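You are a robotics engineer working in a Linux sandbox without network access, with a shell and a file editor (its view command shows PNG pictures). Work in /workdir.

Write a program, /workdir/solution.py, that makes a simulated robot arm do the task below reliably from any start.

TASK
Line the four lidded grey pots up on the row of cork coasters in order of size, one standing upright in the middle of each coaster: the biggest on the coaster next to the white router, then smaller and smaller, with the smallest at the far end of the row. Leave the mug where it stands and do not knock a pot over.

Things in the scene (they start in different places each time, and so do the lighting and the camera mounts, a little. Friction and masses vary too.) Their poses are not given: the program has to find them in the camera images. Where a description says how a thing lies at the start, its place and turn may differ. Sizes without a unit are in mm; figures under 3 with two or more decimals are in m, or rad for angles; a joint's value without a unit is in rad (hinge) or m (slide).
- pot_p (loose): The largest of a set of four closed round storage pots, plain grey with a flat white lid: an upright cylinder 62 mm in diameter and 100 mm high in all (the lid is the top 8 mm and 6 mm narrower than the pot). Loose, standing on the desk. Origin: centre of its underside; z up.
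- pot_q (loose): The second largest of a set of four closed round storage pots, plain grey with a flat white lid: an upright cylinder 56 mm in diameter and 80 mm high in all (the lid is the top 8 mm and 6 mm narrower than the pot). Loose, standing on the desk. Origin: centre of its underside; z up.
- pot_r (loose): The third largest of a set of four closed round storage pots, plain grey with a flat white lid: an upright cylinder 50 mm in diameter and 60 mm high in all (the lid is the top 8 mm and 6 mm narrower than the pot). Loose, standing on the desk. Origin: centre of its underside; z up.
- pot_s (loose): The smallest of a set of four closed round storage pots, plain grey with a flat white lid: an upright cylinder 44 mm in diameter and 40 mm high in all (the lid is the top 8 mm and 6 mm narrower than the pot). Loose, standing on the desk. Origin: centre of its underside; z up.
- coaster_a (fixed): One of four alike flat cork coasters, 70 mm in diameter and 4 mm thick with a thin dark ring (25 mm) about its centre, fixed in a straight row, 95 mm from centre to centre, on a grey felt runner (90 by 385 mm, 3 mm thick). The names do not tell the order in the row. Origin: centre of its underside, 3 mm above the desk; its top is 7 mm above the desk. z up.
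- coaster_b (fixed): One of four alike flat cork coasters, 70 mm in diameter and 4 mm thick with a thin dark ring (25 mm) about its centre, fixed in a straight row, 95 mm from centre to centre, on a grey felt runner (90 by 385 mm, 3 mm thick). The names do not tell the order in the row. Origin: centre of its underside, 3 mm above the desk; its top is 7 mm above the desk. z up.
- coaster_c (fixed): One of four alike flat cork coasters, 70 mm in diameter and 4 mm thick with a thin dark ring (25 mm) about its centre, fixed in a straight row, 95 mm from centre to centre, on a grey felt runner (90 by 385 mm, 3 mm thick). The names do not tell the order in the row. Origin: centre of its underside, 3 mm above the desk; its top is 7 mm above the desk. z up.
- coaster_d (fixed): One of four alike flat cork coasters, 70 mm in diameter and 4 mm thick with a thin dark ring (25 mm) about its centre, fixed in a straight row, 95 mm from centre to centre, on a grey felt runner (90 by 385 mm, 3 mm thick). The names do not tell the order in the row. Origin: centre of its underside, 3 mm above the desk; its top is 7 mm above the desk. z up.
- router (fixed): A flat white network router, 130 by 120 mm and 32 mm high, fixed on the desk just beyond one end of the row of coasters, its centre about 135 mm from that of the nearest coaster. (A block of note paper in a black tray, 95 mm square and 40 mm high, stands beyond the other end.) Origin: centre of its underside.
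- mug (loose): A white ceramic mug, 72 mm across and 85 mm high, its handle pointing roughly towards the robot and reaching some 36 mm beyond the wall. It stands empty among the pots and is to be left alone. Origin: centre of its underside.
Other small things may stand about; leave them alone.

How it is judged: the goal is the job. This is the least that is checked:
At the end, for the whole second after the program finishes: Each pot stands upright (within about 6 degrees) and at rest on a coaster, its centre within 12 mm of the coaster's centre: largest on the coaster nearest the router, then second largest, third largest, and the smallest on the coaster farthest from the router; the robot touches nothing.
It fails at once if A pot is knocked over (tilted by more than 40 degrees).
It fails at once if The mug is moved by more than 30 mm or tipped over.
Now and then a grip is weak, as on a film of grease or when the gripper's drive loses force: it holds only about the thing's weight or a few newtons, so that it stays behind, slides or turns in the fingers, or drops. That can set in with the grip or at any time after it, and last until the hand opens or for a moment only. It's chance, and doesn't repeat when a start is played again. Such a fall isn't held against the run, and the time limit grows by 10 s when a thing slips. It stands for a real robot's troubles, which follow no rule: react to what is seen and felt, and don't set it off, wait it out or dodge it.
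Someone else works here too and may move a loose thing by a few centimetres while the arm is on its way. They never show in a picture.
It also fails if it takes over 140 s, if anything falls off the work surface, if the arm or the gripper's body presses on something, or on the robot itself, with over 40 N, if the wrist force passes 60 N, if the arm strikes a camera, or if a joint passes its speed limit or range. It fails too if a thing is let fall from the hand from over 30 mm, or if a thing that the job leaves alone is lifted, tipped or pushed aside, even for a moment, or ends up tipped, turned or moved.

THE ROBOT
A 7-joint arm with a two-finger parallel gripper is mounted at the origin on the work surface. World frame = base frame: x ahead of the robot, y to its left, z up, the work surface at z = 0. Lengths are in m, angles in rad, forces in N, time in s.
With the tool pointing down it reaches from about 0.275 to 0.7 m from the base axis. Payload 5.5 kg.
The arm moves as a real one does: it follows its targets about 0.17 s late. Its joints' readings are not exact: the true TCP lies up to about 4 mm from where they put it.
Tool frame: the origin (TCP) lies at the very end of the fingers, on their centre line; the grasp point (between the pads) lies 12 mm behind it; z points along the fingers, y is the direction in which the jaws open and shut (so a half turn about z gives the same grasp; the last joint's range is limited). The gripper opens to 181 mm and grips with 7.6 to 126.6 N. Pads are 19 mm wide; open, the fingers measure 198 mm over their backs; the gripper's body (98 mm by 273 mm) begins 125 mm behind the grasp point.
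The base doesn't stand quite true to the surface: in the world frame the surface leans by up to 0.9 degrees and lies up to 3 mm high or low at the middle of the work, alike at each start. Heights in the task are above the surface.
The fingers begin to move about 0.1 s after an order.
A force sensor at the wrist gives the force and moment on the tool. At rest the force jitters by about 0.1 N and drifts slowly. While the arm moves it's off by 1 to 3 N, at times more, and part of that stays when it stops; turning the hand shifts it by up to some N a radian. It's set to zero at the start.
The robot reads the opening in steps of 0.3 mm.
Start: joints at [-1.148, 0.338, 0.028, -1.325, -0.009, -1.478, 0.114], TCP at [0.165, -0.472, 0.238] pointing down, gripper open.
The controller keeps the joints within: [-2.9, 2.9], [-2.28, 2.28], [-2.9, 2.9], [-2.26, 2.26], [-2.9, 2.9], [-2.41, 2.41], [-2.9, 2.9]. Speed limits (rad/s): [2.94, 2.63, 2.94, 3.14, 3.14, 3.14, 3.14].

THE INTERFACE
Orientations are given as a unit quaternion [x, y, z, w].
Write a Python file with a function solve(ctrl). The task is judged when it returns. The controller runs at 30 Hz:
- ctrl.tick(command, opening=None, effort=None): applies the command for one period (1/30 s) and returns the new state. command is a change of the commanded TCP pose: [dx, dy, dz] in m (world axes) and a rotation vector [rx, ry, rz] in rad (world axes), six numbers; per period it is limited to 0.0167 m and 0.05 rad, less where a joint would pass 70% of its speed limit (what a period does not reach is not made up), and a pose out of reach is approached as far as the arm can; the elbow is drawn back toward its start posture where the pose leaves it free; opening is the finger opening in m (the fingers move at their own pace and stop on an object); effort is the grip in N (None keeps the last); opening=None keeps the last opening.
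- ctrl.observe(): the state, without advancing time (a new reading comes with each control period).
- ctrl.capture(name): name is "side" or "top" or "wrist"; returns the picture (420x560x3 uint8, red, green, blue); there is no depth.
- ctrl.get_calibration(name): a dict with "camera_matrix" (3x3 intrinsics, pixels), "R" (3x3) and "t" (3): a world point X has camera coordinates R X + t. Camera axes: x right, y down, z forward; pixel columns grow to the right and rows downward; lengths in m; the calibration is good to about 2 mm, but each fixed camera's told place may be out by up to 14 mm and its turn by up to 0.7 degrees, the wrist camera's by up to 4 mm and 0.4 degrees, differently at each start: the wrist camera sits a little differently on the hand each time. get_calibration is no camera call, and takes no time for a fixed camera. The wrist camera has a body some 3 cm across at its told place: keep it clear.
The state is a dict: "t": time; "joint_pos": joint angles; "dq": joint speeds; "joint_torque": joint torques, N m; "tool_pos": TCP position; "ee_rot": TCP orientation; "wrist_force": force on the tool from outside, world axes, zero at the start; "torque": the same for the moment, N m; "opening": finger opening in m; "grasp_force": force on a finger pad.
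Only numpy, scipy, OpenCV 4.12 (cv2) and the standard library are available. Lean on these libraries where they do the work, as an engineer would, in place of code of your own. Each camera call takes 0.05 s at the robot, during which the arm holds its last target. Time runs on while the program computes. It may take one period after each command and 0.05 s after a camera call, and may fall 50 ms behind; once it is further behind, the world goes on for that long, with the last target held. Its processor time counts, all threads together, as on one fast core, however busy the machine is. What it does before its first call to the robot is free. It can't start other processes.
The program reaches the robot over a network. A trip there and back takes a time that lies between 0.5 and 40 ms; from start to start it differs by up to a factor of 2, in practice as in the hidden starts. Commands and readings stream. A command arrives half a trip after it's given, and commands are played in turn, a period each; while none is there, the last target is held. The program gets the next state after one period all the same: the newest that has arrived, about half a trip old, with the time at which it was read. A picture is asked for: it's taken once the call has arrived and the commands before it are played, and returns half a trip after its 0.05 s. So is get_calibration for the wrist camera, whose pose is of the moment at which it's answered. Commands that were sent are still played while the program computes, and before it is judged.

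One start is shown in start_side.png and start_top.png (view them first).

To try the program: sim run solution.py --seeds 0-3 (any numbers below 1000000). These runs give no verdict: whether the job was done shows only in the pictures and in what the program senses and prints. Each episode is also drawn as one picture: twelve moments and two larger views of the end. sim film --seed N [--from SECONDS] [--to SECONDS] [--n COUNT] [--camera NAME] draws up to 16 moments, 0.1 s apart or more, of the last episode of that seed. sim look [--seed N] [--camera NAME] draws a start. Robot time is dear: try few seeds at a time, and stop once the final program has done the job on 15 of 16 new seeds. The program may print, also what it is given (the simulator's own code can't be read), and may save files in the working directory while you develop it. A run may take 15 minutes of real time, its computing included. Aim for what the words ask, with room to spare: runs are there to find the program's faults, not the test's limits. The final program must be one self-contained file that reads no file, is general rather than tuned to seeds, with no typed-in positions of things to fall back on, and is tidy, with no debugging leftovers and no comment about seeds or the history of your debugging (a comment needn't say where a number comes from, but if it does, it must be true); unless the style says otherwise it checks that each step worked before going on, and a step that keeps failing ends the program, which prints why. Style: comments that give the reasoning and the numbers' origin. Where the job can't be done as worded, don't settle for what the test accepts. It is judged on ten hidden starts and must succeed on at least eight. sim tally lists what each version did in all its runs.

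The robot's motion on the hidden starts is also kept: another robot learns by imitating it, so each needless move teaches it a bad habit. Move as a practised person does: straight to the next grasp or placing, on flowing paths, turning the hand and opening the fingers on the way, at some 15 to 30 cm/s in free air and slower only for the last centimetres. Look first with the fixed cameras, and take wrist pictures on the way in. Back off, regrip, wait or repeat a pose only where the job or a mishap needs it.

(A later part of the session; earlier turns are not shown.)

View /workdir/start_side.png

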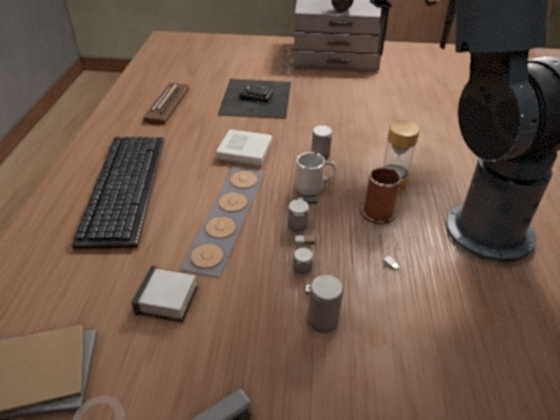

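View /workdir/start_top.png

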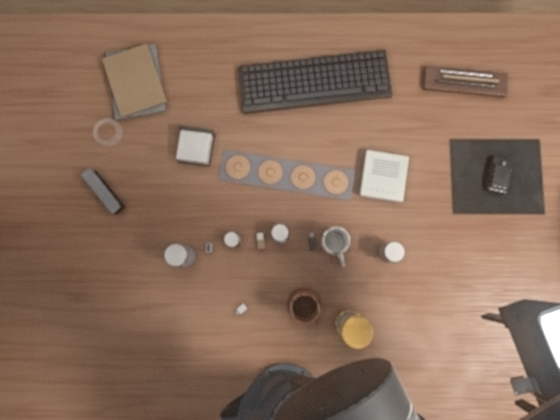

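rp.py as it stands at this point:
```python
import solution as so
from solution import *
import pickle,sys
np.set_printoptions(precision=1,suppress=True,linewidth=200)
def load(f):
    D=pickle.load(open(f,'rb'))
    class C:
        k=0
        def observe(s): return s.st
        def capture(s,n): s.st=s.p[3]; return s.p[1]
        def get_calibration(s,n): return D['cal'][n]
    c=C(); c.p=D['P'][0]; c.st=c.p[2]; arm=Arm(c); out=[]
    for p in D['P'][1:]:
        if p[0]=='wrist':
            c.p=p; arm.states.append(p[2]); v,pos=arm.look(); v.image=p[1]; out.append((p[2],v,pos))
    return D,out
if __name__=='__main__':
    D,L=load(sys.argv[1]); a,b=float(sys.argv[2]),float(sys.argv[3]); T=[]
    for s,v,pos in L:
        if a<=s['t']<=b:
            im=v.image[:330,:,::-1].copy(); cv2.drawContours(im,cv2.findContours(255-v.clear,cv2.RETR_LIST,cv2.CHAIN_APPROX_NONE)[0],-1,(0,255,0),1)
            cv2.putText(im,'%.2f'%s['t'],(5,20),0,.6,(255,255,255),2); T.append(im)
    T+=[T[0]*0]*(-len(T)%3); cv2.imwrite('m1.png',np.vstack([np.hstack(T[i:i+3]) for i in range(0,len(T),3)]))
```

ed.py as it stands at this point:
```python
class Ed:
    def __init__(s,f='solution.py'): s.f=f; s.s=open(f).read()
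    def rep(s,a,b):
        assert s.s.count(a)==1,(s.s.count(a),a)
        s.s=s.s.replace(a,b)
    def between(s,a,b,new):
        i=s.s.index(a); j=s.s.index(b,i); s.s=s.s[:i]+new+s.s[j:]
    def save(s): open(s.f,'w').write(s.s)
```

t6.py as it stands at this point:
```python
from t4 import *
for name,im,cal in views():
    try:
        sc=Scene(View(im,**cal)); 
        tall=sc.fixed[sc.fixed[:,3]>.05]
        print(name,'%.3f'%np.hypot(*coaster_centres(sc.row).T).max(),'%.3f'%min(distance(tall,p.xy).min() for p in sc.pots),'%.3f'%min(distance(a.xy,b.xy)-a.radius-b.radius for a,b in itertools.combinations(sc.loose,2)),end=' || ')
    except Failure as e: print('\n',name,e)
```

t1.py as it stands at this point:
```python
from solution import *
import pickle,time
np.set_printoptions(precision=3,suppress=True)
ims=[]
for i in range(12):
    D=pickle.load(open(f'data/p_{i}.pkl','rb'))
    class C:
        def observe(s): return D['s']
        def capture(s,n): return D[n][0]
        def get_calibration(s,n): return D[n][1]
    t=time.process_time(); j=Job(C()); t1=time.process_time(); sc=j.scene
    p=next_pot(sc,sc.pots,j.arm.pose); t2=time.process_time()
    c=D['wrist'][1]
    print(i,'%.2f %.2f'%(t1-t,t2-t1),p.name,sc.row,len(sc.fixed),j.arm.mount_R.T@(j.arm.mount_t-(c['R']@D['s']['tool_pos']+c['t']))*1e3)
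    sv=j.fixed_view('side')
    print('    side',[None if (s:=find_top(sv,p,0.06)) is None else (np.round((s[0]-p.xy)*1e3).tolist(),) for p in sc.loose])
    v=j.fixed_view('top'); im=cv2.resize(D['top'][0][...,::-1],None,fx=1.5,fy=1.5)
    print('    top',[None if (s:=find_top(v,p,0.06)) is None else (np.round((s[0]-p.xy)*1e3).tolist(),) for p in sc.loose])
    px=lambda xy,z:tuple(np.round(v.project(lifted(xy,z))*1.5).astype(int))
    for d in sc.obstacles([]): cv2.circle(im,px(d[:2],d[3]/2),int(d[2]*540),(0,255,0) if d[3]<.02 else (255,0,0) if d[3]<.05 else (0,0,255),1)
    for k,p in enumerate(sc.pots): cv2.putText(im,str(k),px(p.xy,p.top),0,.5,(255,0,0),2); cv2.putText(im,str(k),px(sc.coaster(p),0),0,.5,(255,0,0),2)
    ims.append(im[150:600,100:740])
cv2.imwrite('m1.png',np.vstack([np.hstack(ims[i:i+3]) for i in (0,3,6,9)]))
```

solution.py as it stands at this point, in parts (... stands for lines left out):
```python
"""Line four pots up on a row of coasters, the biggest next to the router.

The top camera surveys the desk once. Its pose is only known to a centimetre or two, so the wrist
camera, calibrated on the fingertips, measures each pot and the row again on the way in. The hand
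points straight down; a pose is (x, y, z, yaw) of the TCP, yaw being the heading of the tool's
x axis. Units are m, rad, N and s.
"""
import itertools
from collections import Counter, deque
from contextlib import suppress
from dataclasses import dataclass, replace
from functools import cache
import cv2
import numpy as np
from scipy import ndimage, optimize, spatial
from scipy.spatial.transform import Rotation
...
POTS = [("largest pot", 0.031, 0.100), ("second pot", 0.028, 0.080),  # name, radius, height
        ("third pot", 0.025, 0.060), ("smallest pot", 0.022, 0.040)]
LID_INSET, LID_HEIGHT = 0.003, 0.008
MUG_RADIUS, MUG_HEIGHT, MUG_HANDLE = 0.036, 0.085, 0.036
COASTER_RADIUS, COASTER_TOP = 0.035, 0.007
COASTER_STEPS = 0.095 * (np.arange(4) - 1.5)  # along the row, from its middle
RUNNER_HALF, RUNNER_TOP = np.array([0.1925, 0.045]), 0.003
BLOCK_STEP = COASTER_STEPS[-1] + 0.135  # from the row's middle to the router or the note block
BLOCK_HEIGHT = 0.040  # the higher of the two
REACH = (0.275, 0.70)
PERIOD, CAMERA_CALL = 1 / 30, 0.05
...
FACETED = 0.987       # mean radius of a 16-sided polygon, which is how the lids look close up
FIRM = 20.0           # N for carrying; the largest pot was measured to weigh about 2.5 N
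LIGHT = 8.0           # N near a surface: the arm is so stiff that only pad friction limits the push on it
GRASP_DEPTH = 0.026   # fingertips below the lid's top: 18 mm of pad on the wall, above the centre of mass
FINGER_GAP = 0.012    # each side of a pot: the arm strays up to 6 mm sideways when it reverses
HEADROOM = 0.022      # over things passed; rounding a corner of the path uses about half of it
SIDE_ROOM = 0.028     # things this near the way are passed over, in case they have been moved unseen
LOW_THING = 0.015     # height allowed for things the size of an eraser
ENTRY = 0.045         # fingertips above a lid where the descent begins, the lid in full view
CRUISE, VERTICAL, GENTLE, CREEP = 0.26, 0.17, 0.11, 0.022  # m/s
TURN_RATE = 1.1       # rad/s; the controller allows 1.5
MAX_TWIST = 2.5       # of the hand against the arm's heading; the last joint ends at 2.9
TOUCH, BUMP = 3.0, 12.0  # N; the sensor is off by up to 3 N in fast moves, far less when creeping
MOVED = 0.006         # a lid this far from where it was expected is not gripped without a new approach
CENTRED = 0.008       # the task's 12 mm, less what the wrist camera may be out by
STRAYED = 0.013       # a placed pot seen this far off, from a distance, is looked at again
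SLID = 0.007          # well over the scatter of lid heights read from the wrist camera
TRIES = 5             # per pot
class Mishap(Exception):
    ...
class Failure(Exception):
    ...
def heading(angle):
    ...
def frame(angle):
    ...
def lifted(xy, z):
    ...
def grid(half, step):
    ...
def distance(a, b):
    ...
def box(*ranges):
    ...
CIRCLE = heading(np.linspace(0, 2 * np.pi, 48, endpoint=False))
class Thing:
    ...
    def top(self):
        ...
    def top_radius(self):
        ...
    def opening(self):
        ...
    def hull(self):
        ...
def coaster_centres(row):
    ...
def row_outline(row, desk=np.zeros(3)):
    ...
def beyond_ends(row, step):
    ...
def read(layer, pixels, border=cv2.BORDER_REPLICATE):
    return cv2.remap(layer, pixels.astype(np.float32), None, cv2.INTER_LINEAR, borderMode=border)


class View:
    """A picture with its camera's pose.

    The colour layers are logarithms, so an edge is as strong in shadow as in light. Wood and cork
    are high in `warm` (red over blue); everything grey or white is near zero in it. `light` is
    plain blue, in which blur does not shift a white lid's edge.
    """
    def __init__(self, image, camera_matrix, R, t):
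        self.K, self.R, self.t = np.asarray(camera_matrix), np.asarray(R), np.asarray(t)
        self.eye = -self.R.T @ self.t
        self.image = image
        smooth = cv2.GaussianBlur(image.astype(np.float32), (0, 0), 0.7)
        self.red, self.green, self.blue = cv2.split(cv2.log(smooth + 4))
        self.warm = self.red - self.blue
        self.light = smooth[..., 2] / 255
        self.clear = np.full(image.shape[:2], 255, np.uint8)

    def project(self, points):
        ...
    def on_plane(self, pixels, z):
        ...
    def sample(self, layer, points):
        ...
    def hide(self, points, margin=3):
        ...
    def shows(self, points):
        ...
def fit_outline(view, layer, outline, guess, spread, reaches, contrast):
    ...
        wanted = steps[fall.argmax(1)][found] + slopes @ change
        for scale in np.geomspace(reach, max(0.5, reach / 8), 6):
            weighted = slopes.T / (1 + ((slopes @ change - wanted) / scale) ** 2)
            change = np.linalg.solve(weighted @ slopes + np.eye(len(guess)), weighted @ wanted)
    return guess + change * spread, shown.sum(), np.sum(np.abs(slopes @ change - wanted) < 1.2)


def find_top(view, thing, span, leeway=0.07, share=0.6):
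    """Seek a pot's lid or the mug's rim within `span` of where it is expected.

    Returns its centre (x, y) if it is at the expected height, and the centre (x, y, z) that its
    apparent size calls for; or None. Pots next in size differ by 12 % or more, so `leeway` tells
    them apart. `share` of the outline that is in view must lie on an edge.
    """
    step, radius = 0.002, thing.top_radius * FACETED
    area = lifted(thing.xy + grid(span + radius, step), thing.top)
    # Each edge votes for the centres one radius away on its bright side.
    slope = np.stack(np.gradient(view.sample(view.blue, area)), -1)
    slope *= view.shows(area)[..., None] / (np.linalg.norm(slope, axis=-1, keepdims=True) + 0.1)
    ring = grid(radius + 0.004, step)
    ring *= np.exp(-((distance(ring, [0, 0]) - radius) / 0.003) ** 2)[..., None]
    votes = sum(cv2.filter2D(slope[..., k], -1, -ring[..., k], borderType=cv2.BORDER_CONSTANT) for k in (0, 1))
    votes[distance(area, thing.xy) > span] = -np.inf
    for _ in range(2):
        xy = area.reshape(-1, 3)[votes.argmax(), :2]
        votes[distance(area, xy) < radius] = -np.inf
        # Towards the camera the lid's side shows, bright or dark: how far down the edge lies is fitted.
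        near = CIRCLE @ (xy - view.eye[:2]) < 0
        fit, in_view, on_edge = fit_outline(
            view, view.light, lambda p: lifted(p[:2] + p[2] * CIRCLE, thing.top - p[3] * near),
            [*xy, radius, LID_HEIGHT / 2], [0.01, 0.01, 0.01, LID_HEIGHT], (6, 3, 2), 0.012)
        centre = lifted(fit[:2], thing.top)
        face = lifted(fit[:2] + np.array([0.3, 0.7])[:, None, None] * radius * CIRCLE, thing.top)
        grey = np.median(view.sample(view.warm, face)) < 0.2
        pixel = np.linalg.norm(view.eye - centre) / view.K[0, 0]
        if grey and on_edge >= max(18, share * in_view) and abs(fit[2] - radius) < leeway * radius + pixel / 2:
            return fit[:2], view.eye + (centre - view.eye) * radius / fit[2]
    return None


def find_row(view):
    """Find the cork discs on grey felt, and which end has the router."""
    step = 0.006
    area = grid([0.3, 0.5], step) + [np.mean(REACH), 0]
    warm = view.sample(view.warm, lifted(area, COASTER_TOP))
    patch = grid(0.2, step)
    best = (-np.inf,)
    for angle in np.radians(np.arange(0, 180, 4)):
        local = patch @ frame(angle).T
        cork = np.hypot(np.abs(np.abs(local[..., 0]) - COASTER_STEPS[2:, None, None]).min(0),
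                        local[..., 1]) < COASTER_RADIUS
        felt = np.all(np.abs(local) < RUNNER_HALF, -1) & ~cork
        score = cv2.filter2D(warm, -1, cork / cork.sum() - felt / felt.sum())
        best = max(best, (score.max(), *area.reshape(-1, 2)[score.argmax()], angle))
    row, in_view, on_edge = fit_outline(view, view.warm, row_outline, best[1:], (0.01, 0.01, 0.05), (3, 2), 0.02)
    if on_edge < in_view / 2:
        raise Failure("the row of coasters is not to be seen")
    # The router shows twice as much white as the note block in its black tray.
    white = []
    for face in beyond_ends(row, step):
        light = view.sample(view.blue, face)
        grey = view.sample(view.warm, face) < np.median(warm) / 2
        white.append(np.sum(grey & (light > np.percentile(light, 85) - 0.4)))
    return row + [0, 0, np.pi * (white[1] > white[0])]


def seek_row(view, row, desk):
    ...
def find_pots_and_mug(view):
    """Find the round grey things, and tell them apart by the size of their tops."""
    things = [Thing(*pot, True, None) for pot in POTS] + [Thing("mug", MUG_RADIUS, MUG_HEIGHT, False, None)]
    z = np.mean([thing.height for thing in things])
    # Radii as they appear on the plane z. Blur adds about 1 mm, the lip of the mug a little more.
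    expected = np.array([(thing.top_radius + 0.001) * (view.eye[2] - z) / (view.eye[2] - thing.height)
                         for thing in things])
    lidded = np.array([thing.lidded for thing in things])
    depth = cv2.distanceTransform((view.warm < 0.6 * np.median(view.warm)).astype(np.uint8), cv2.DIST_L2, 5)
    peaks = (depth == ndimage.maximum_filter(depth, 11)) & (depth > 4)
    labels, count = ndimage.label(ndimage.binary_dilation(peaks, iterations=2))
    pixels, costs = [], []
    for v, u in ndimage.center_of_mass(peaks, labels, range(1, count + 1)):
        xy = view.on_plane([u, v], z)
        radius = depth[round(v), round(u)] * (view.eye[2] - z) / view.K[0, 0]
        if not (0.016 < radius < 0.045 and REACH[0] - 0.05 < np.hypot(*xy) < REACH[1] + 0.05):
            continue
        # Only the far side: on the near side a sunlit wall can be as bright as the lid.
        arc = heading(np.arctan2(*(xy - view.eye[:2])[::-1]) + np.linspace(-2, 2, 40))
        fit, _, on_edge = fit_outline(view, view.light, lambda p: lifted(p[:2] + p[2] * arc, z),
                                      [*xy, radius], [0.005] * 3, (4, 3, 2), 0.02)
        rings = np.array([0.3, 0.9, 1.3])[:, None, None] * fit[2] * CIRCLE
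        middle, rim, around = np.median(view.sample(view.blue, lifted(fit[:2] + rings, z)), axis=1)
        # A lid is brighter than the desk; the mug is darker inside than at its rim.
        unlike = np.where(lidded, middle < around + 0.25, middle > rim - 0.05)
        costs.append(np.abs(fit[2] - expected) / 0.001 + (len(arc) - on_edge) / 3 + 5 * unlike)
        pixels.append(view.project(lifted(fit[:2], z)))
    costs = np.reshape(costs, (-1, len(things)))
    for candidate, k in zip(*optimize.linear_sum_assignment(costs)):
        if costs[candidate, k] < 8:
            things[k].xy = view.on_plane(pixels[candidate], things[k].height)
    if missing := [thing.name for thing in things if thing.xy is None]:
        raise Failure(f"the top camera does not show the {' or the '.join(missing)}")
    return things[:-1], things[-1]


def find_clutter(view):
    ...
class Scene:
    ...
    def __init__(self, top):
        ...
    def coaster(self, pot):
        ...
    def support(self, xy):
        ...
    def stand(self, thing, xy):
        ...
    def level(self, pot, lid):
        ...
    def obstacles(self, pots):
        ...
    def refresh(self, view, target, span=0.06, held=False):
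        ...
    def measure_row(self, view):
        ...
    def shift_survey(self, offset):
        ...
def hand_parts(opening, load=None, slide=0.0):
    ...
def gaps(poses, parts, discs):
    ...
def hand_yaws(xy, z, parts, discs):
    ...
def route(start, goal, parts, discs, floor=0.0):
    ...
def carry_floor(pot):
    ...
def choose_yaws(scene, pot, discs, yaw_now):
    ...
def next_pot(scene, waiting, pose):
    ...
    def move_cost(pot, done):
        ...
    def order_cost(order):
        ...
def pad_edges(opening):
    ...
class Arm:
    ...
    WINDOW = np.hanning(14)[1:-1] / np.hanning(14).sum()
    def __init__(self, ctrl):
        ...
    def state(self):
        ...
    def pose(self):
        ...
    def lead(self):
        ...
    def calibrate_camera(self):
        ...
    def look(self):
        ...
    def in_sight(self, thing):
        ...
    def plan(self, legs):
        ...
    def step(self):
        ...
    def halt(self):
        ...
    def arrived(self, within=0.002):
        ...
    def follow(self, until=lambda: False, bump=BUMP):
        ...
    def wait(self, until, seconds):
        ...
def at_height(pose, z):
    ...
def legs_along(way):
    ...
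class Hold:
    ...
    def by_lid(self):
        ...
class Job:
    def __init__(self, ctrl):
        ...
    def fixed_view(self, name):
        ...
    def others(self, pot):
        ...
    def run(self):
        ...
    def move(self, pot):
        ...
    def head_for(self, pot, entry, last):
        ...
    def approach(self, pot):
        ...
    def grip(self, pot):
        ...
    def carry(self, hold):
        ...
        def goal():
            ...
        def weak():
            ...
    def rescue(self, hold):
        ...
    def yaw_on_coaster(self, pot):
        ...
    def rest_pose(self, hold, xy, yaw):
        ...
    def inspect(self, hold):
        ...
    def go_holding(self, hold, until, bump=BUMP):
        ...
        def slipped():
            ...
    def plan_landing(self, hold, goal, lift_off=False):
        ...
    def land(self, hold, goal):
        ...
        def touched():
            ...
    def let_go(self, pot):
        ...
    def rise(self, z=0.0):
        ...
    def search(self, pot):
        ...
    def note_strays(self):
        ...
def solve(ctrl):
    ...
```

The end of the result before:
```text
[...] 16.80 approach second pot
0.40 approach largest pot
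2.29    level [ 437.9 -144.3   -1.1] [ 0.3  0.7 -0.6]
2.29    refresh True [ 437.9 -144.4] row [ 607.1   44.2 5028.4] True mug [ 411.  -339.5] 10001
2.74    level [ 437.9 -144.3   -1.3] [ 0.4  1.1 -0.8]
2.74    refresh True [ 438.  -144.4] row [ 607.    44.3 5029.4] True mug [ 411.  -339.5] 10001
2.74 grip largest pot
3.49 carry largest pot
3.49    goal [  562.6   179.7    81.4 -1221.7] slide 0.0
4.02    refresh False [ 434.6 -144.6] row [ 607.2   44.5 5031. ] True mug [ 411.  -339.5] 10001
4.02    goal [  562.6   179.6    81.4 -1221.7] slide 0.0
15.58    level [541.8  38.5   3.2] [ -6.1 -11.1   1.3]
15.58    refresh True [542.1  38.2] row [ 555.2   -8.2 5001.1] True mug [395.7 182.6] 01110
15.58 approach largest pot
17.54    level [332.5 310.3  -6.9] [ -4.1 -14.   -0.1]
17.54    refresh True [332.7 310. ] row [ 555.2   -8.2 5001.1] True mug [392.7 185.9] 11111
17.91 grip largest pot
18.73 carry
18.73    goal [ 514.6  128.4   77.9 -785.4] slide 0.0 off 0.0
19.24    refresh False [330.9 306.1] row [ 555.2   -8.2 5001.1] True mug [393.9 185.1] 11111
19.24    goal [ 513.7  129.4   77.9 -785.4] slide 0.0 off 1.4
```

```bash
cd /workdir; grep -c . /dev/null; python3 - <<'E'
from rp import *
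import glob,re
T=[]
for f in sorted(glob.glob('data/r_[bcd]*')):
    D=pickle.load(open(f,'rb')); ev=D['ev']; ph=''
    for e in ev:
        if '  ' not in e[:8]: ph=e.split()[1]
        if 'refresh False' in e and ph in('approach','let_go','line_up','rise'):
            print(f,ph,e); _,L=load(f); t=float(e.split()[0])-.05
            s,v,pos=min(L,key=lambda l:abs(l[0]['t']-t)); T.append(v.image[:330,:,::-1])
_,L=load('data/r_d_5007.pkl')
for t in (9.92,13.07,15.6,16.75):
    s,v,pos=min(L,key=lambda l:abs(l[0]['t']-t)); T.append(v.image[:330,:,::-1])
T+=[T[0]*0]*(-len(T)%3); cv2.imwrite('m1.png',np.vstack([np.hstack(T[i:i+3]) for i in range(0,len(T),3)]))
E
```

View /workdir/m1.png

```text
0
data/r_c_11612.pkl let_go 6.19    refresh False [651.9 -74.7] row [ 642.6  -26.4 4836.5] True mug [406.2 303.9] 00100
data/r_c_6114.pkl approach 1.72    refresh False [ 389.7 -256.4] row [ 623.2  -74.6 4768.1] False mug [490.5  -5.1] 00000
data/r_d_5007.pkl let_go 11.15    refresh False [667.2  87.8] row [ 650.3   35.5 1295.2] True mug [ 476.5 -147.2] 10101
data/r_d_6363.pkl let_go 17.32    refresh False [616.4 191.5] row [ 616.8   47.4 1582.9] True mug [386.7 264.3] 11010
data/r_d_6363.pkl let_go 22.37    refresh False [616.4  96.4] row [ 616.6   46.6 1582.3] True mug [386.5 263.5] 11110
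data/r_d_795.pkl let_go 6.70    refresh False [608.5  80.9] row [ 598.3  -60.8 1507.3] True mug [ 421.8 -147.5] 00110
data/r_d_795.pkl let_go 18.06    refresh False [602.9 -14.1] row [ 597.4  -62.7 1502.5] True mug [ 419.5 -150.3] 11111
data/r_d_8481.pkl let_go 5.67    refresh False [ 598.3 -148.3] row [ 554.8  -10.  5002.7] True mug [395.3 180.8] 00010
data/r_d_9339.pkl approach 18.54    refresh False [ 440.4 -154.5] row [ 554.8   71.2 4866.3] True mug [436.7 -24.1] 11111
```

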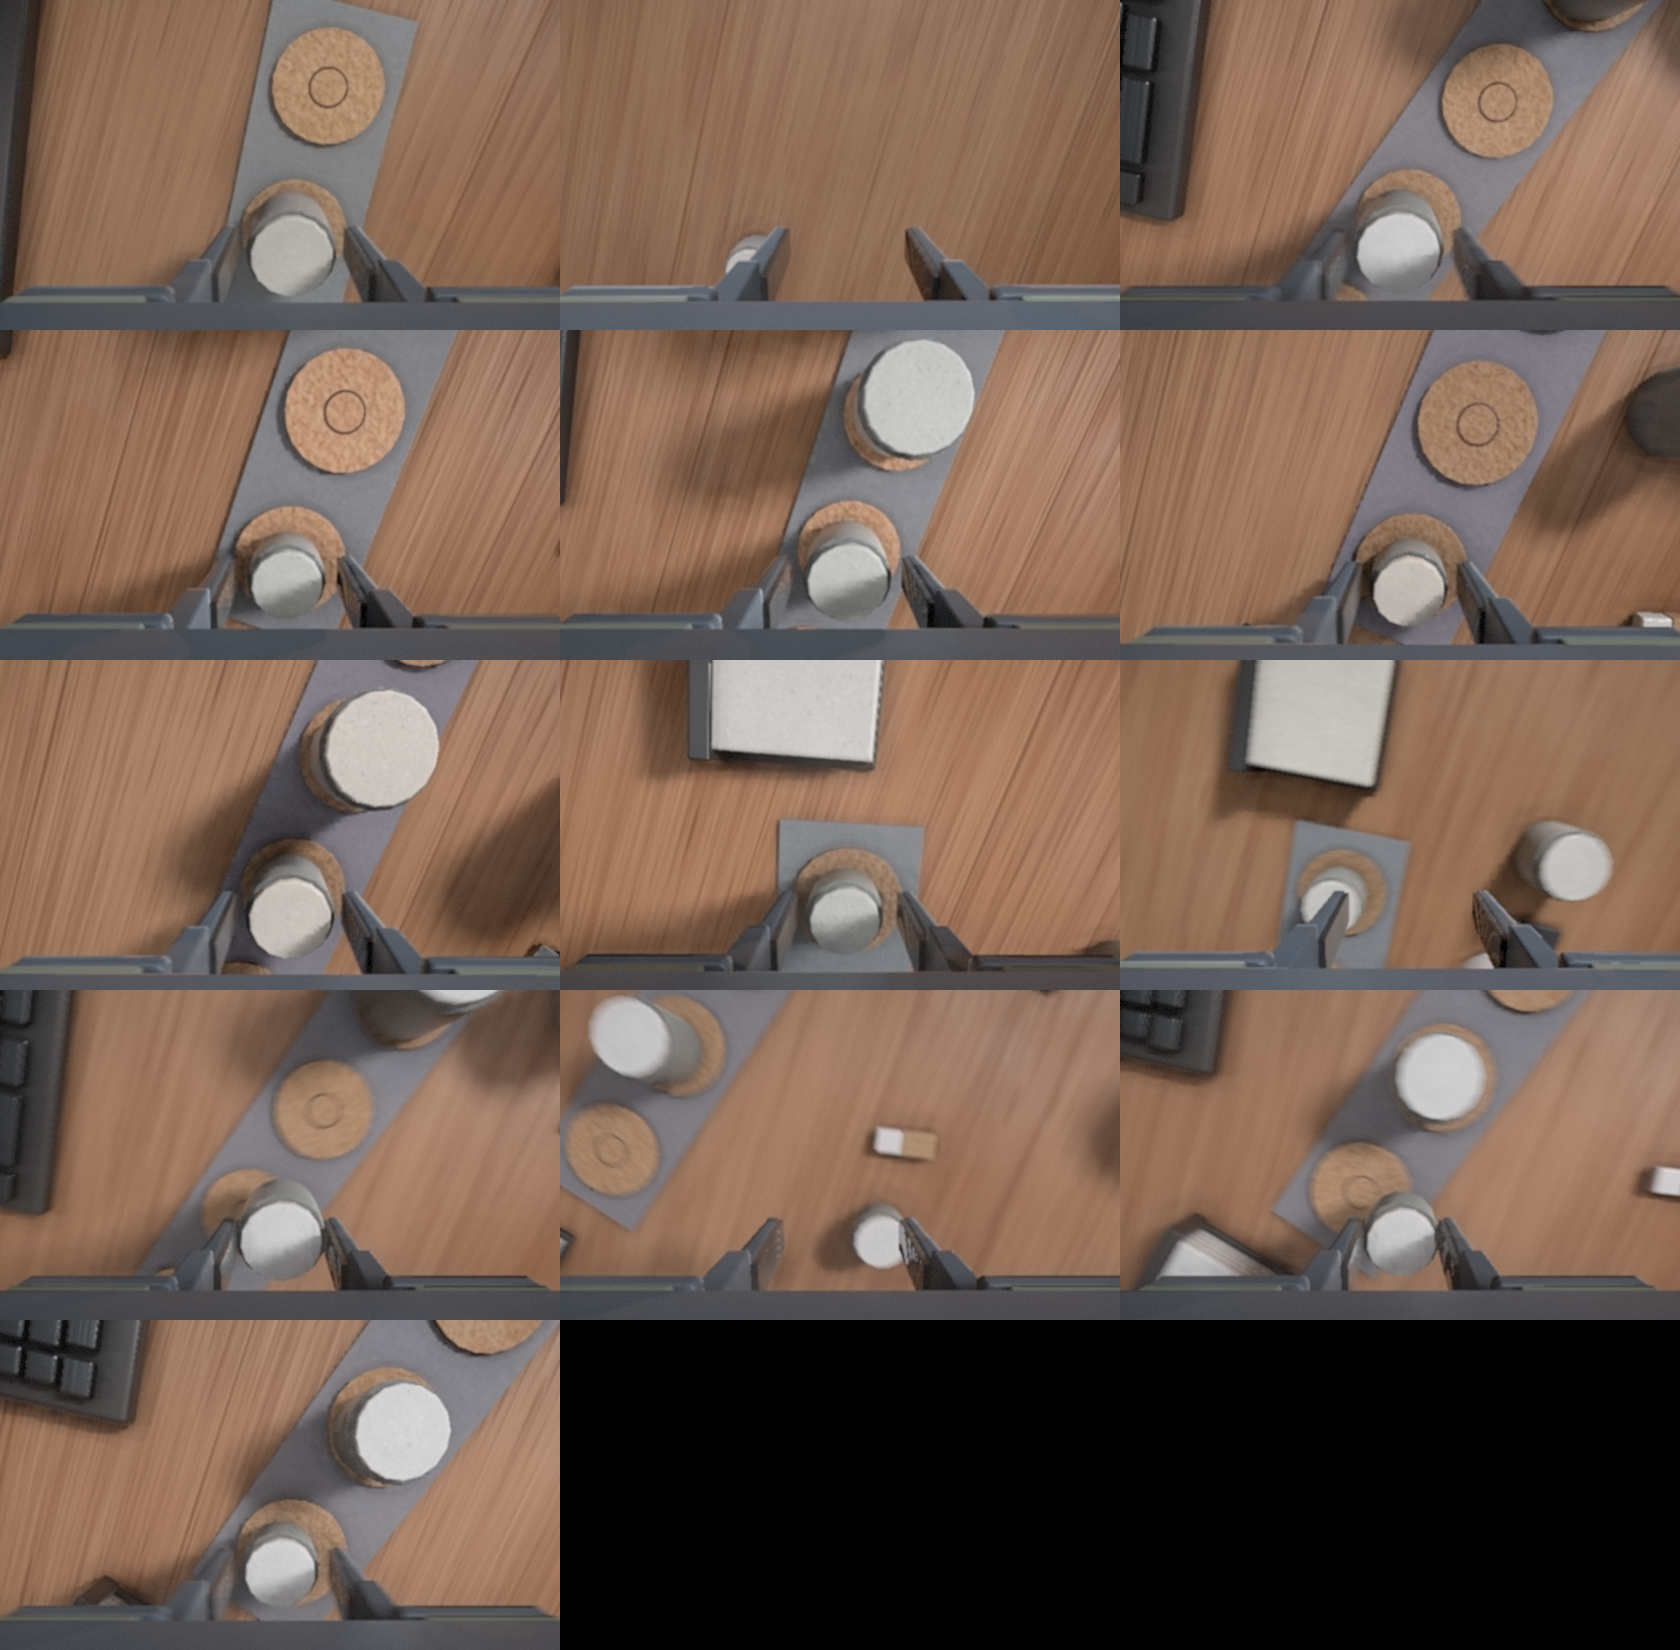

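```bash
cd /workdir; cat > t8.py <<'E'
from rp import *
import glob,re
names=['largest','second','third','smallest']
of=so.fit_outline
def spy(*a):
    r=of(*a); print('      fit',r[0]*1e3,r[1:]); return r
for f in sorted(glob.glob('data/r_[bcd]*')):
    D=pickle.load(open(f,'rb')); ev=D['ev']; ph=''
    for e in ev:
        if '  ' not in e[:8]: ph=e.split()[1]; nm=e.split()[2] if len(e.split())>2 else nm
        if 'refresh False' in e and ph in('approach','let_go','line_up','rise'):
            print(f,ph,nm,e[:50]); _,L=load(f); t=float(e.split()[0])-.05
            s,v,pos=min(L,key=lambda l:abs(l[0]['t']-t)); xy=np.array(re.findall(r'\[(.*?)\]',e)[0].split(),float)/1e3
            so.fit_outline=spy; th=Thing(*POTS[names.index(nm)],True,xy,.005*(ph=='let_go')); print('   ',find_top(v,th,.06),np.median(v.sample(v.warm,lifted(xy+.01*CIRCLE[None],th.top)))); so.fit_outline=of
E
python3 t8.py
```

```text
data/r_c_11612.pkl let_go third 6.19    refresh False [651.9 -74.7] row [ 642.6  -
      fit [654.5 -82.   22.4  19.2] (np.int64(48), np.int64(21))
      fit [ 648.5 -133.    22.5    5.1] (np.int64(48), np.int64(11))
    None 0.0513545
data/r_c_6114.pkl approach smallest 1.72    refresh False [ 389.7 -256.4] row [ 623.2 
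      fit [ 388.8 -246.1   20.2    2.7] (np.int64(20), np.int64(15))
      fit [ 388.7 -265.1   14.6    1.1] (np.int64(24), np.int64(15))
    None -0.09959158
data/r_d_5007.pkl let_go third 11.15    refresh False [667.2  87.8] row [ 650.3  
      fit [670.   78.5  22.7  16. ] (np.int64(48), np.int64(22))
      fit [644.5  34.9  20.5  -1. ] (np.int64(48), np.int64(9))
    None 0.0052532004
data/r_d_6363.pkl let_go smallest 17.32    refresh False [616.4 191.5] row [ 616.8  
      fit [618.  186.4  20.1  10.4] (np.int64(48), np.int64(27))
      fit [638.4 146.9  19.2   6.9] (np.int64(48), np.int64(8))
    None 0.01068832
data/r_d_6363.pkl let_go third 22.37    refresh False [616.4  96.4] row [ 616.6  
      fit [621.2  84.6  20.5  -4. ] (np.int64(48), np.int64(20))
      fit [610.6  49.9  23.4  -0.8] (np.int64(48), np.int64(12))
    None 0.009687282
data/r_d_795.pkl let_go smallest 6.70    refresh False [608.5  80.9] row [ 598.3  -
      fit [610.5  73.   18.5   7.2] (np.int64(48), np.int64(23))
      fit [583.1  32.5  18.3   3.5] (np.int64(48), np.int64(12))
    None 0.074369445
data/r_d_795.pkl let_go third 18.06    refresh False [602.9 -14.1] row [ 597.4  
      fit [604.9 -23.   20.6   2.3] (np.int64(48), np.int64(18))
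      fit [590.9 -50.6  19.7  -0.1] (np.int64(44), np.int64(13))
    None 0.0723114
data/r_d_8481.pkl let_go smallest 5.67    refresh False [ 598.3 -148.3] row [ 554.8 
      fit [ 597.4 -148.    18.8   11.6] (np.int64(48), np.int64(22))
      fit [ 634.1 -192.7   19.9    5.4] (np.int64(48), np.int64(13))
    None 0.014294196
data/r_d_9339.pkl approach third 18.54    refresh False [ 440.4 -154.5] row [ 554.8
      fit [ 436.7 -154.7   22.3    2.7] (np.int64(48), np.int64(27))
      fit [ 431.9 -135.5   25.6    2.5] (np.int64(48), np.int64(8))
    None 0.023741081
```

```bash
cd /workdir; cat > ds.py <<'E'
from rp import *
import glob,re
names=['largest','second','third','smallest']
def build(pat='data/r_[bcd]*'):
    out=[]
    for f in sorted(glob.glob(pat)):
        D,L=load(f); ev=D['ev']; ph=''
        for e in ev:
            if '  ' not in e[:8]: ph=e.split()[1]; nm=e.split()[2] if len(e.split())>2 and e.split()[2] in names else nm
            if 'refresh' in e or (ph=='grip' and 'grip' in e):
                t=float(e.split()[0])
                if 'grip' in e: s,v,pos=[l for l in L if l[0]['t']>=t-.006][0]
                else: s,v,pos=min(L,key=lambda l:abs(l[0]['t']-t+.05)); xy=np.array(re.findall(r'\[(.*?)\]',e)[0].split(),float)/1e3
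                P=POTS[names.index(nm)]; held=ph in('carry','land','rescue')
                base=pos[2]+.026-P[2] if held else -.01*xy[1]-.001+.007*(ph in('let_go','rise'))
                out.append((f,t,ph,v,Thing(*P,True,pos[:2] if held else xy,base),held))
    return out
def test(S,ft,noise=0.0):
    import time; rng=np.random.default_rng(0); miss=[]; E=[]; t0=time.process_time()
    for f,t,ph,v,th,held in S:
        g=replace(th,xy=th.xy+noise*(not held and ph!='grip')*heading(rng.uniform(0,7)))
        r=ft(v,g,0.02,leeway=.15) if held or ph=='grip' else ft(v,g,0.06)
        if r is None: miss.append((f[7:-4],t,ph))
        else:
            E.append((distance(r[0],th.xy),r[1][2]-th.top))
            if E[-1][0]>.006 or abs(E[-1][1])>.009: print('  off',f,t,ph,np.array(E[-1])*1e3)
    E=np.array(E)*1e3; print(len(S),'miss',len(miss),miss,'z',E[:,1].mean().round(2),E[:,1].std().round(2),'ms',(time.process_time()-t0)/len(S)*1e3)
E
python3 - <<'E'
from ed import Ed
e=Ed(); rep,between=e.rep,e.between
open('old.py','w').write(e.s)
between("    step, radius = 0.002, thing","def find_row",'''    step, radius = 0.0015, thing.top_radius * FACETED
    area = lifted(thing.xy + grid(span + radius, step), thing.top)
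    # Each edge votes for the centre that lies one radius away on its bright side.
    slope = np.stack(np.gradient(view.sample(view.blue, area)), -1)
    strength = np.linalg.norm(slope, axis=-1)
    edges = view.shows(area) & (strength > 0.02)
    centres = np.argwhere(edges) + slope[edges] / strength[edges, None] * radius / step
    votes = np.histogram2d(*centres.T, bins=[np.arange(n + 1) - 0.5 for n in edges.shape],
                           weights=np.minimum(strength[edges], 0.2))[0]
    votes = ndimage.gaussian_filter(votes, 1.2) * (distance(area, thing.xy) < span)
    for _ in range(3):
        xy = area.reshape(-1, 3)[votes.argmax(), :2]
        votes[distance(area, xy) < 0.005] = 0
        # Towards the camera the lid's side shows, bright or dark: how far down the edge lies is fitted.
        near = CIRCLE @ (xy - view.eye[:2]) < 0
        fit, in_view, on_edge = fit_outline(
            view, view.light, lambda p: lifted(p[:2] + p[2] * CIRCLE, thing.top - p[3] * near),
            [*xy, radius, LID_HEIGHT / 2], [0.01, 0.01, 0.01, LID_HEIGHT / 2], (5, 3, 2), 0.012)
        centre = lifted(fit[:2], thing.top)
        face = lifted(fit[:2] + np.array([0.3, 0.7])[:, None, None] * radius * CIRCLE, thing.top)
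        grey = np.median(view.sample(view.warm, face)) < 0.2
        pixel = np.linalg.norm(view.eye - centre) / view.K[0, 0]
        if grey and on_edge >= max(18, share * in_view) and abs(fit[2] - radius) < leeway * radius + pixel / 2:
            return fit[:2], view.eye + (centre - view.eye) * radius / fit[2]
    return None


''')
e.save()
E
cat > t9.py <<'E'
from ds import *
import old
S=build()
test(S,old.find_top); test(S,find_top); test(S,find_top,.035)
E
python3 t9.py
```

```text
Traceback (most recent call last):
  File "/workdir/t9.py", line 3, in <module>
    S=build()
  File "/workdir/ds.py", line 12, in build
    if 'grip' in e: s,v,pos=[l for l in L if l[0]['t']>=t-.006][0]
                            ~~~~~~~~~~~~~~~~~~~~~~~~~~~~~~~~~~~^^^
IndexError: list index out of range
```

```bash
cd /workdir; sed -i "s/if 'grip' in e: s,v,pos=\[l for l in L if l\[0\]\['t'\]>=t-.006\]\[0\]/if 'grip' in e and t>L[-1][0]['t']: continue\n                if 'grip' in e: s,v,pos=[l for l in L if l[0]['t']>=t-.006][0]/" ds.py; python3 t9.py
```

```text
  off data/r_c_1168.pkl 9.53 carry [  4.2 -14.7]
  off data/r_c_27204.pkl 1.46 approach [  0.9 -13.3]
  off data/r_c_6114.pkl 3.81 carry [  4.1 -15.8]
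  off data/r_c_8319.pkl 21.23 carry [  4.5 -18.2]
  off data/r_c_8319.pkl 21.29 grip [ 6.8 19.3]
  off data/r_c_8319.pkl 22.07 approach [ 0.4 19.6]
  off data/r_d_10505.pkl 14.63 rescue [  2.9 -10.3]
  off data/r_d_10505.pkl 15.95 let_go [  3.  -11.1]
  off data/r_d_16949.pkl 8.56 approach [ 0.2 -9.3]
  off data/r_d_5007.pkl 14.72 carry [ 2.4 -9.1]
  off data/r_d_5007.pkl 15.65 carry [ 2.8 -9.7]
  off data/r_d_6363.pkl 15.31 carry [ 5.6 15.1]
  off data/r_d_6363.pkl 20.56 carry [ 1.8 -9. ]
401 miss 17 [('c_11612', 6.19, 'let_go'), ('c_3404', 20.59, 'let_go'), ('c_6114', 1.72, 'approach'), ('d_5007', 11.15, 'let_go'), ('d_6363', 16.12, 'carry'), ('d_6363', 17.32, 'let_go'), ('d_6363', 21.51, 'carry'), ('d_6363', 22.37, 'let_go'), ('d_795', 3.25, 'carry'), ('d_795', 6.7, 'let_go'), ('d_795', 18.06, 'let_go'), ('d_8481', 2.03, 'grip'), ('d_8481', 3.34, 'carry'), ('d_8481', 4.19, 'carry'), ('d_8481', 4.54, 'carry'), ('d_8481', 5.67, 'let_go'), ('d_9339', 18.54, 'approach')] z -2.65 3.17 ms 5.531720960099752
  off data/r_c_1168.pkl 9.53 carry [  4.2 -14.6]
  off data/r_c_27204.pkl 1.46 approach [  1.  -11.8]
  off data/r_c_6114.pkl 3.81 carry [  4.1 -15.6]
  off data/r_c_8319.pkl 21.23 carry [  4.5 -17.9]
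  off data/r_d_10505.pkl 14.63 rescue [  2.9 -10.2]
  off data/r_d_10505.pkl 15.95 let_go [  2.9 -11. ]
  off data/r_d_16949.pkl 8.56 approach [  0.2 -10.2]
  off data/r_d_5007.pkl 15.65 carry [ 2.8 -9.8]
  off data/r_d_5007.pkl 22.01 carry [ 3.2 -9.4]
  off data/r_d_6363.pkl 20.56 carry [ 1.7 -9.3]
  off data/r_d_8481.pkl 3.34 carry [  1.4 -12.9]
  off data/r_d_8481.pkl 4.19 carry [  0.9 -11.8]
401 miss 5 [('c_6114', 1.72, 'approach'), ('d_6363', 17.32, 'let_go'), ('d_795', 3.25, 'carry'), ('d_8481', 4.54, 'carry'), ('d_8481', 5.67, 'let_go')] z -2.92 2.65 ms 5.778160349127184
  off data/r_c_1168.pkl 9.53 carry [  4.2 -14.6]
  off data/r_c_27204.pkl 1.46 approach [  1.  -11.8]
  off data/r_c_6114.pkl 3.81 carry [  4.1 -15.6]
  off data/r_c_8319.pkl 21.23 carry [  4.5 -17.9]
  off data/r_d_10505.pkl 14.63 rescue [  2.9 -10.2]
  off data/r_d_10505.pkl 15.95 let_go [  2.9 -11. ]
  off data/r_d_16949.pkl 8.56 approach [ 0.2 -9.9]
  off data/r_d_5007.pkl 15.65 carry [ 2.8 -9.8]
  off data/r_d_5007.pkl 22.01 carry [ 3.2 -9.4]
  off data/r_d_6363.pkl 20.56 carry [ 1.7 -9.3]
  off data/r_d_8481.pkl 3.34 carry [  1.4 -12.9]
  off data/r_d_8481.pkl 4.19 carry [  0.9 -11.8]
401 miss 4 [('c_6114', 1.72, 'approach'), ('d_6363', 17.32, 'let_go'), ('d_795', 3.25, 'carry'), ('d_8481', 4.54, 'carry')] z -2.93 2.63 ms 5.9417294763092245
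```

```bash
cd /workdir; cat > t10.py <<'E'
from ds import *
S=build(); T=[]
for k,t in (('d_8481',2.03),('d_8481',3.34),('d_8481',4.54),('d_8481',5.67),('d_795',3.25),('d_6363',17.32),('d_6363',20.56),('d_5007',13.36),('d_5007',15.65),('d_5007',22.01),('d_10505',15.95),('d_16949',8.56)):
    f,t,ph,v,th,held=min((s for s in S if k in s[0]),key=lambda s:abs(s[1]-t))
    u=v.project(lifted(th.xy,th.top)).astype(int); im=cv2.resize(v.image[u[1]-70:u[1]+70,u[0]-75:u[0]+75,::-1],None,fx=3,fy=3,interpolation=cv2.INTER_CUBIC)
    r=find_top(v,th,.02,leeway=.15)
    if r:
        for p in v.project(lifted(r[1][:2]+th.top_radius*FACETED*CIRCLE,r[1][2])): cv2.circle(im,tuple(((p-u+[75,70])*3+1).round().astype(int)),1,(0,255,0),-1)
    cv2.putText(im,'%s %.2f %s'%(k,t,'' if r is None else '%.1f'%((r[1][2]-th.top)*1e3)),(5,20),0,.6,(255,255,255),2); T.append(im)
cv2.imwrite('m1.png',np.vstack([np.hstack(T[i:i+4]) for i in range(0,len(T),4)]))
E
python3 t10.py
```

View /workdir/m1.png

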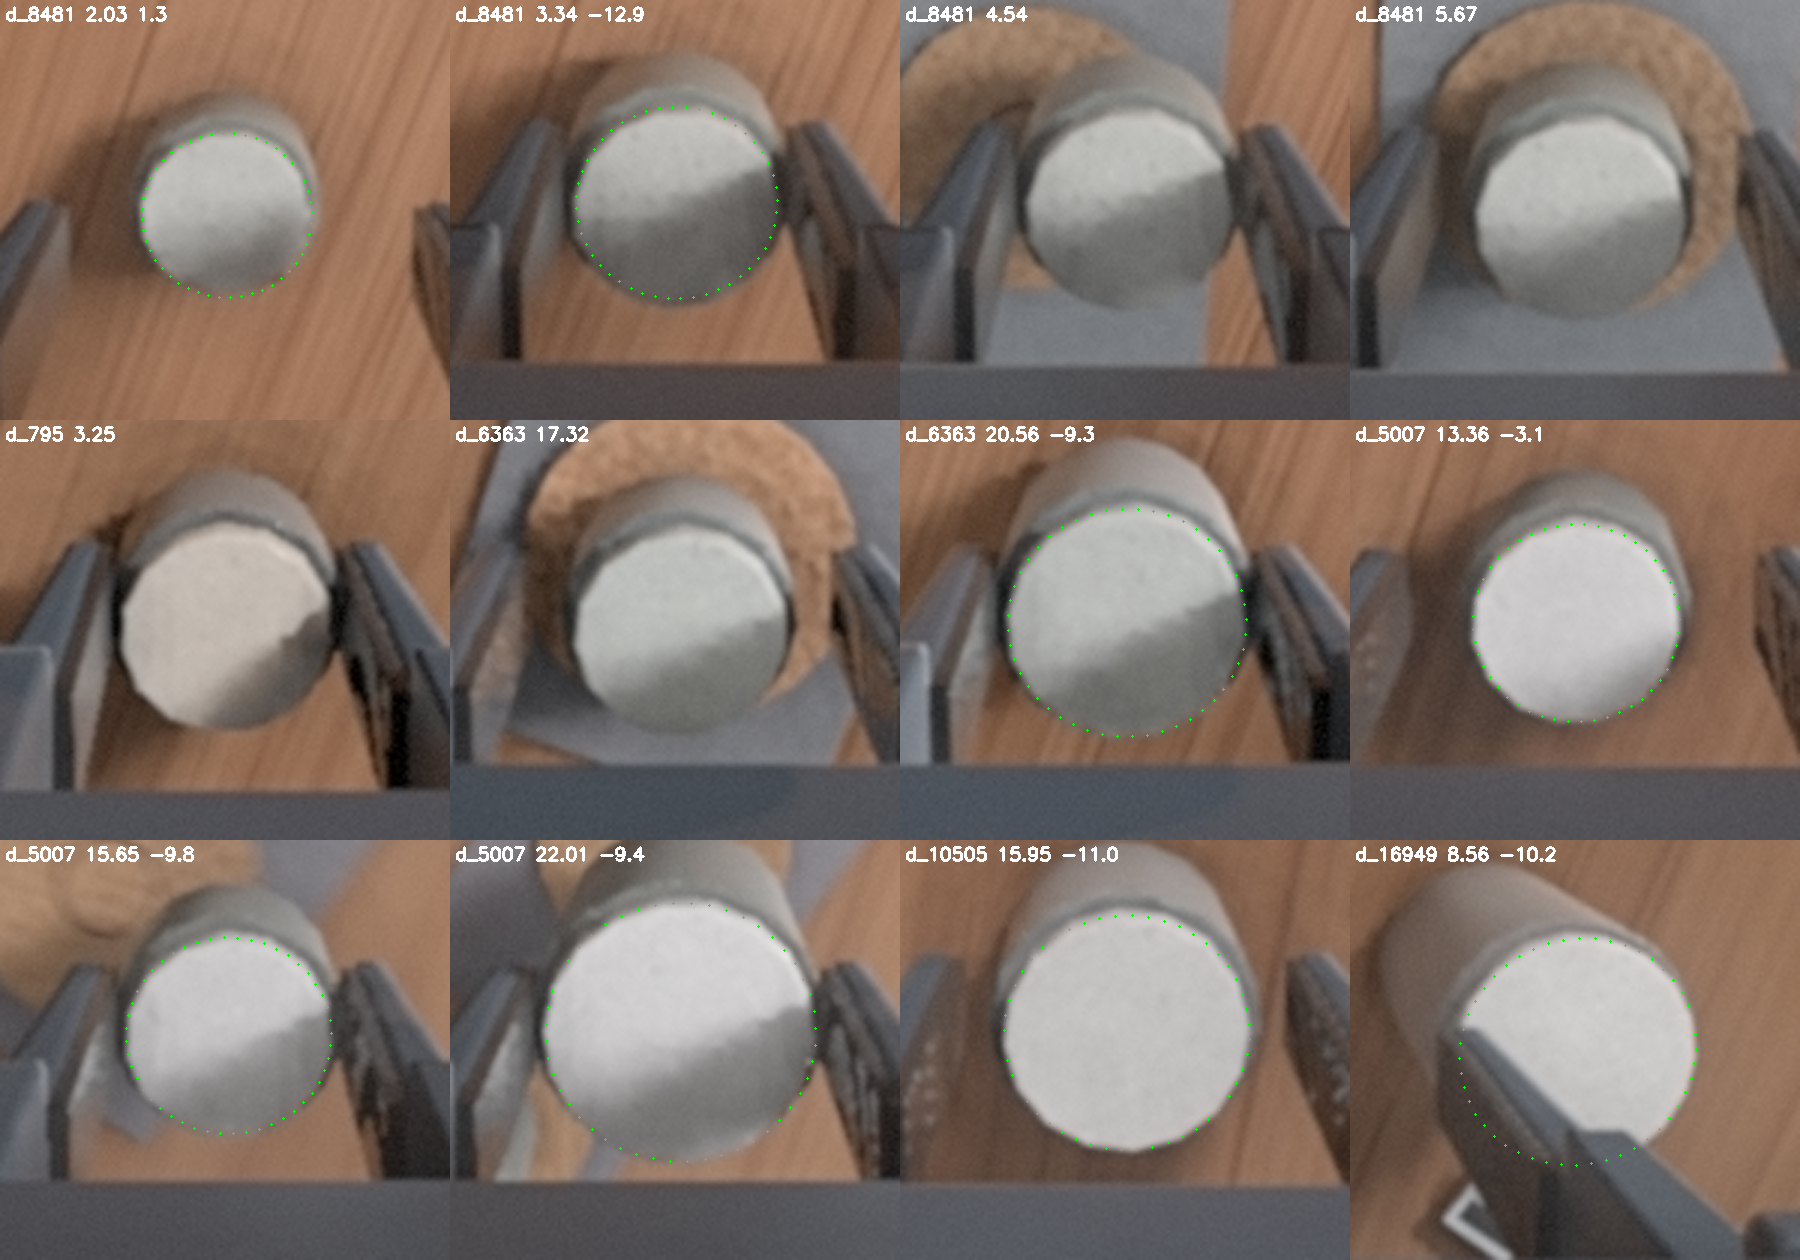

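```bash
cd /workdir; python3 - <<'E'
from ed import Ed
e=Ed(); rep,between=e.rep,e.between
rep("        self.light = smooth[..., 2] / 255\n","        self.white = smooth[..., 2] / 255 - 0.2 * self.warm\n")
rep("""`light` is
    plain blue, in which blur does not shift a white lid's edge.
""","""`white` is
    for lids: plain blue, in which blur shifts no edge, less some warmth, for lids in shadow.
""")
e.s=e.s.replace("view.light","view.white")
rep("np.gradient(view.sample(view.blue, area))","np.gradient(view.sample(view.white, area))")
rep("(strength > 0.02)","(strength > 0.012)")
rep("np.minimum(strength[edges], 0.2)","np.minimum(strength[edges], 0.1)")
rep("share=0.6):","share=0.55):")
e.save()
E
cat > t9.py <<'E'
from ds import *
S=build()
test(S,find_top); test(S,find_top,.035)
# slide from centre shift, and wrong-size confusion
out=[]
for f,t,ph,v,th,held in S:
    if ph=='grip':
        r=find_top(v,th,.02); ref=(r[0],th); D=pickle.load(open(f,'rb'))
        s0=[s for s,_,o in D['S'] if s['t']>t and s['grasp_force']>2]; 
        if not s0: continue
        s0=s0[0]; x0=Rotation.from_quat(s0['ee_rot']).apply([1,0,0])[:2]; off=(r[0]-s0['tool_pos'][:2])@x0; hang=s0['tool_pos'][2]-th.base
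    elif held:
        g=replace(th,base=th.base-.026+th.height-hang); r=find_top(v,g,.02,leeway=.15)
        if r is None: continue
        x=-v.R[1,:2]/np.linalg.norm(v.R[1,:2]); c=(r[0]-th.xy)@x
        sl=(v.eye[2]-g.top)*(c-off)/((v.eye[:2]-r[0])@x); out.append(sl)
        if abs(sl)>.004: print(f,t,'%.1f'%(sl*1e3))
print(len(out),np.median(out)*1e3,np.percentile(out,[5,95])*1e3)
n=0
for f,t,ph,v,th,held in S:
    if ph=='approach':
        for P in POTS:
            if P[0]!=th.name and (r:=find_top(v,Thing(*P,True,th.xy,0),.04)): print('confused',f,t,th.name,P[0],distance(r[0],th.xy))
E
python3 t9.py; python3 t6.py | grep -c 'top camera'; python3 t1.py | grep side
```

```text
  off data/r_c_1168.pkl 9.53 carry [  4.2 -14.5]
  off data/r_c_27204.pkl 1.46 approach [  1. -11.]
  off data/r_c_6114.pkl 3.81 carry [  4.  -15.1]
  off data/r_c_8319.pkl 21.23 carry [  4.4 -17.8]
  off data/r_d_10505.pkl 14.63 rescue [ 2.8 -9.9]
  off data/r_d_10505.pkl 15.95 let_go [  2.9 -10.8]
  off data/r_d_16949.pkl 8.56 approach [ 0.2 -9.9]
  off data/r_d_5007.pkl 15.65 carry [ 2.7 -9.5]
  off data/r_d_6363.pkl 20.56 carry [ 1.7 -9.1]
  off data/r_d_8481.pkl 3.34 carry [  1.2 -12.4]
  off data/r_d_8481.pkl 4.19 carry [  0.8 -11.8]
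401 miss 1 [('c_6114', 1.72, 'approach')] z -2.65 2.75 ms 5.459307379052369
  off data/r_c_1168.pkl 9.53 carry [  4.2 -14.5]
  off data/r_c_27204.pkl 1.46 approach [  1.  -10.7]
  off data/r_c_6114.pkl 3.81 carry [  4.  -15.1]
  off data/r_c_8319.pkl 21.23 carry [  4.4 -17.8]
  off data/r_d_10505.pkl 14.63 rescue [ 2.8 -9.9]
  off data/r_d_10505.pkl 15.95 let_go [  2.9 -10.8]
  off data/r_d_16949.pkl 8.56 approach [  0.3 -10.7]
  off data/r_d_5007.pkl 15.65 carry [ 2.7 -9.5]
  off data/r_d_6363.pkl 20.56 carry [ 1.7 -9.1]
  off data/r_d_8481.pkl 3.34 carry [  1.2 -12.4]
  off data/r_d_8481.pkl 4.19 carry [  0.8 -11.8]
401 miss 1 [('c_6114', 1.72, 'approach')] z -2.63 2.77 ms 5.860849294264339
data/r_c_1168.pkl 9.53 10.5
data/r_c_37529.pkl 15.26 4.1
data/r_c_37529.pkl 15.85 4.2
data/r_c_6114.pkl 3.81 11.6
data/r_c_8319.pkl 21.23 15.5
data/r_d_10505.pkl 14.63 7.0
152 0.32812804389935313 [-0.6  3.7]
confused data/r_b_8444.pkl 1.64 smallest pot third pot 0.013939577954129223
confused data/r_c_27204.pkl 8.27 smallest pot third pot 0.011454813225444598
confused data/r_c_3404.pkl 1.88 largest pot second pot 0.017216717613936963
confused data/r_c_3404.pkl 21.48 third pot second pot 0.009646693985273585
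confused data/r_c_37529.pkl 2.29 largest pot second pot 0.01968264391682545
confused data/r_c_37529.pkl 8.22 third pot largest pot 0.020029826293584994
confused data/r_c_6114.pkl 2.17 smallest pot third pot 0.009713299270139709
confused data/r_c_8319.pkl 13.51 third pot second pot 0.012232574825550775
confused data/r_d_10505.pkl 1.62 second pot third pot 0.01742102467028618
confused data/r_d_16949.pkl 8.56 largest pot second pot 0.020726181884256286
confused data/r_d_5007.pkl 13.12 smallest pot third pot 0.009336447109805076
confused data/r_d_5007.pkl 18.62 second pot largest pot 0.012724219634221897
confused data/r_d_6363.pkl 2.41 second pot largest pot 0.008973134342198574
confused data/r_d_6363.pkl 13.63 smallest pot third pot 0.010786499139830635
confused data/r_d_9339.pkl 12.95 smallest pot third pot 0.011958271463416693
confused data/r_d_9339.pkl 18.54 third pot second pot 0.00834314512202814
0
    side [([8.0, -10.0],), ([6.0, -17.0],), ([7.0, -18.0],), ([7.0, -12.0],), ([10.0, -8.0],)]
    side [([5.0, 21.0],), ([5.0, 21.0],), ([8.0, 26.0],), ([2.0, 18.0],), ([4.0, 21.0],)]
    side [([1.0, 12.0],), ([-1.0, -5.0],), ([1.0, 17.0],), ([-3.0, -7.0],), ([-0.0, 1.0],)]
    side [([-9.0, 19.0],), ([-12.0, 16.0],), ([-13.0, 14.0],), ([-8.0, 18.0],), ([-9.0, 17.0],)]
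    side [([15.0, 9.0],), ([14.0, 12.0],), ([9.0, 11.0],), ([14.0, 8.0],), ([7.0, 11.0],)]
    side [([1.0, 7.0],), ([4.0, 7.0],), ([5.0, 6.0],), ([-3.0, 10.0],), ([6.0, 2.0],)]
    side [([1.0, 10.0],), ([5.0, 14.0],), ([-1.0, 8.0],), ([6.0, 19.0],), ([6.0, 21.0],)]
    side [([8.0, 8.0],), ([8.0, 4.0],), ([7.0, 17.0],), ([7.0, 4.0],), ([8.0, 11.0],)]
    side [([-9.0, -16.0],), ([-7.0, -10.0],), ([-8.0, -5.0],), ([-8.0, -3.0],), ([-8.0, -27.0],)]
    side [([5.0, 22.0],), ([2.0, 23.0],), ([0.0, 23.0],), ([0.0, 23.0],), ([-0.0, 24.0],)]
    side [([-10.0, 29.0],), ([-7.0, 30.0],), ([-2.0, 37.0],), ([-6.0, 32.0],), ([-10.0, 24.0],)]
    side [([29.0, -1.0],), ([31.0, -13.0],), ([31.0, -9.0],), ([29.0, 2.0],), ([30.0, -8.0],)]
```

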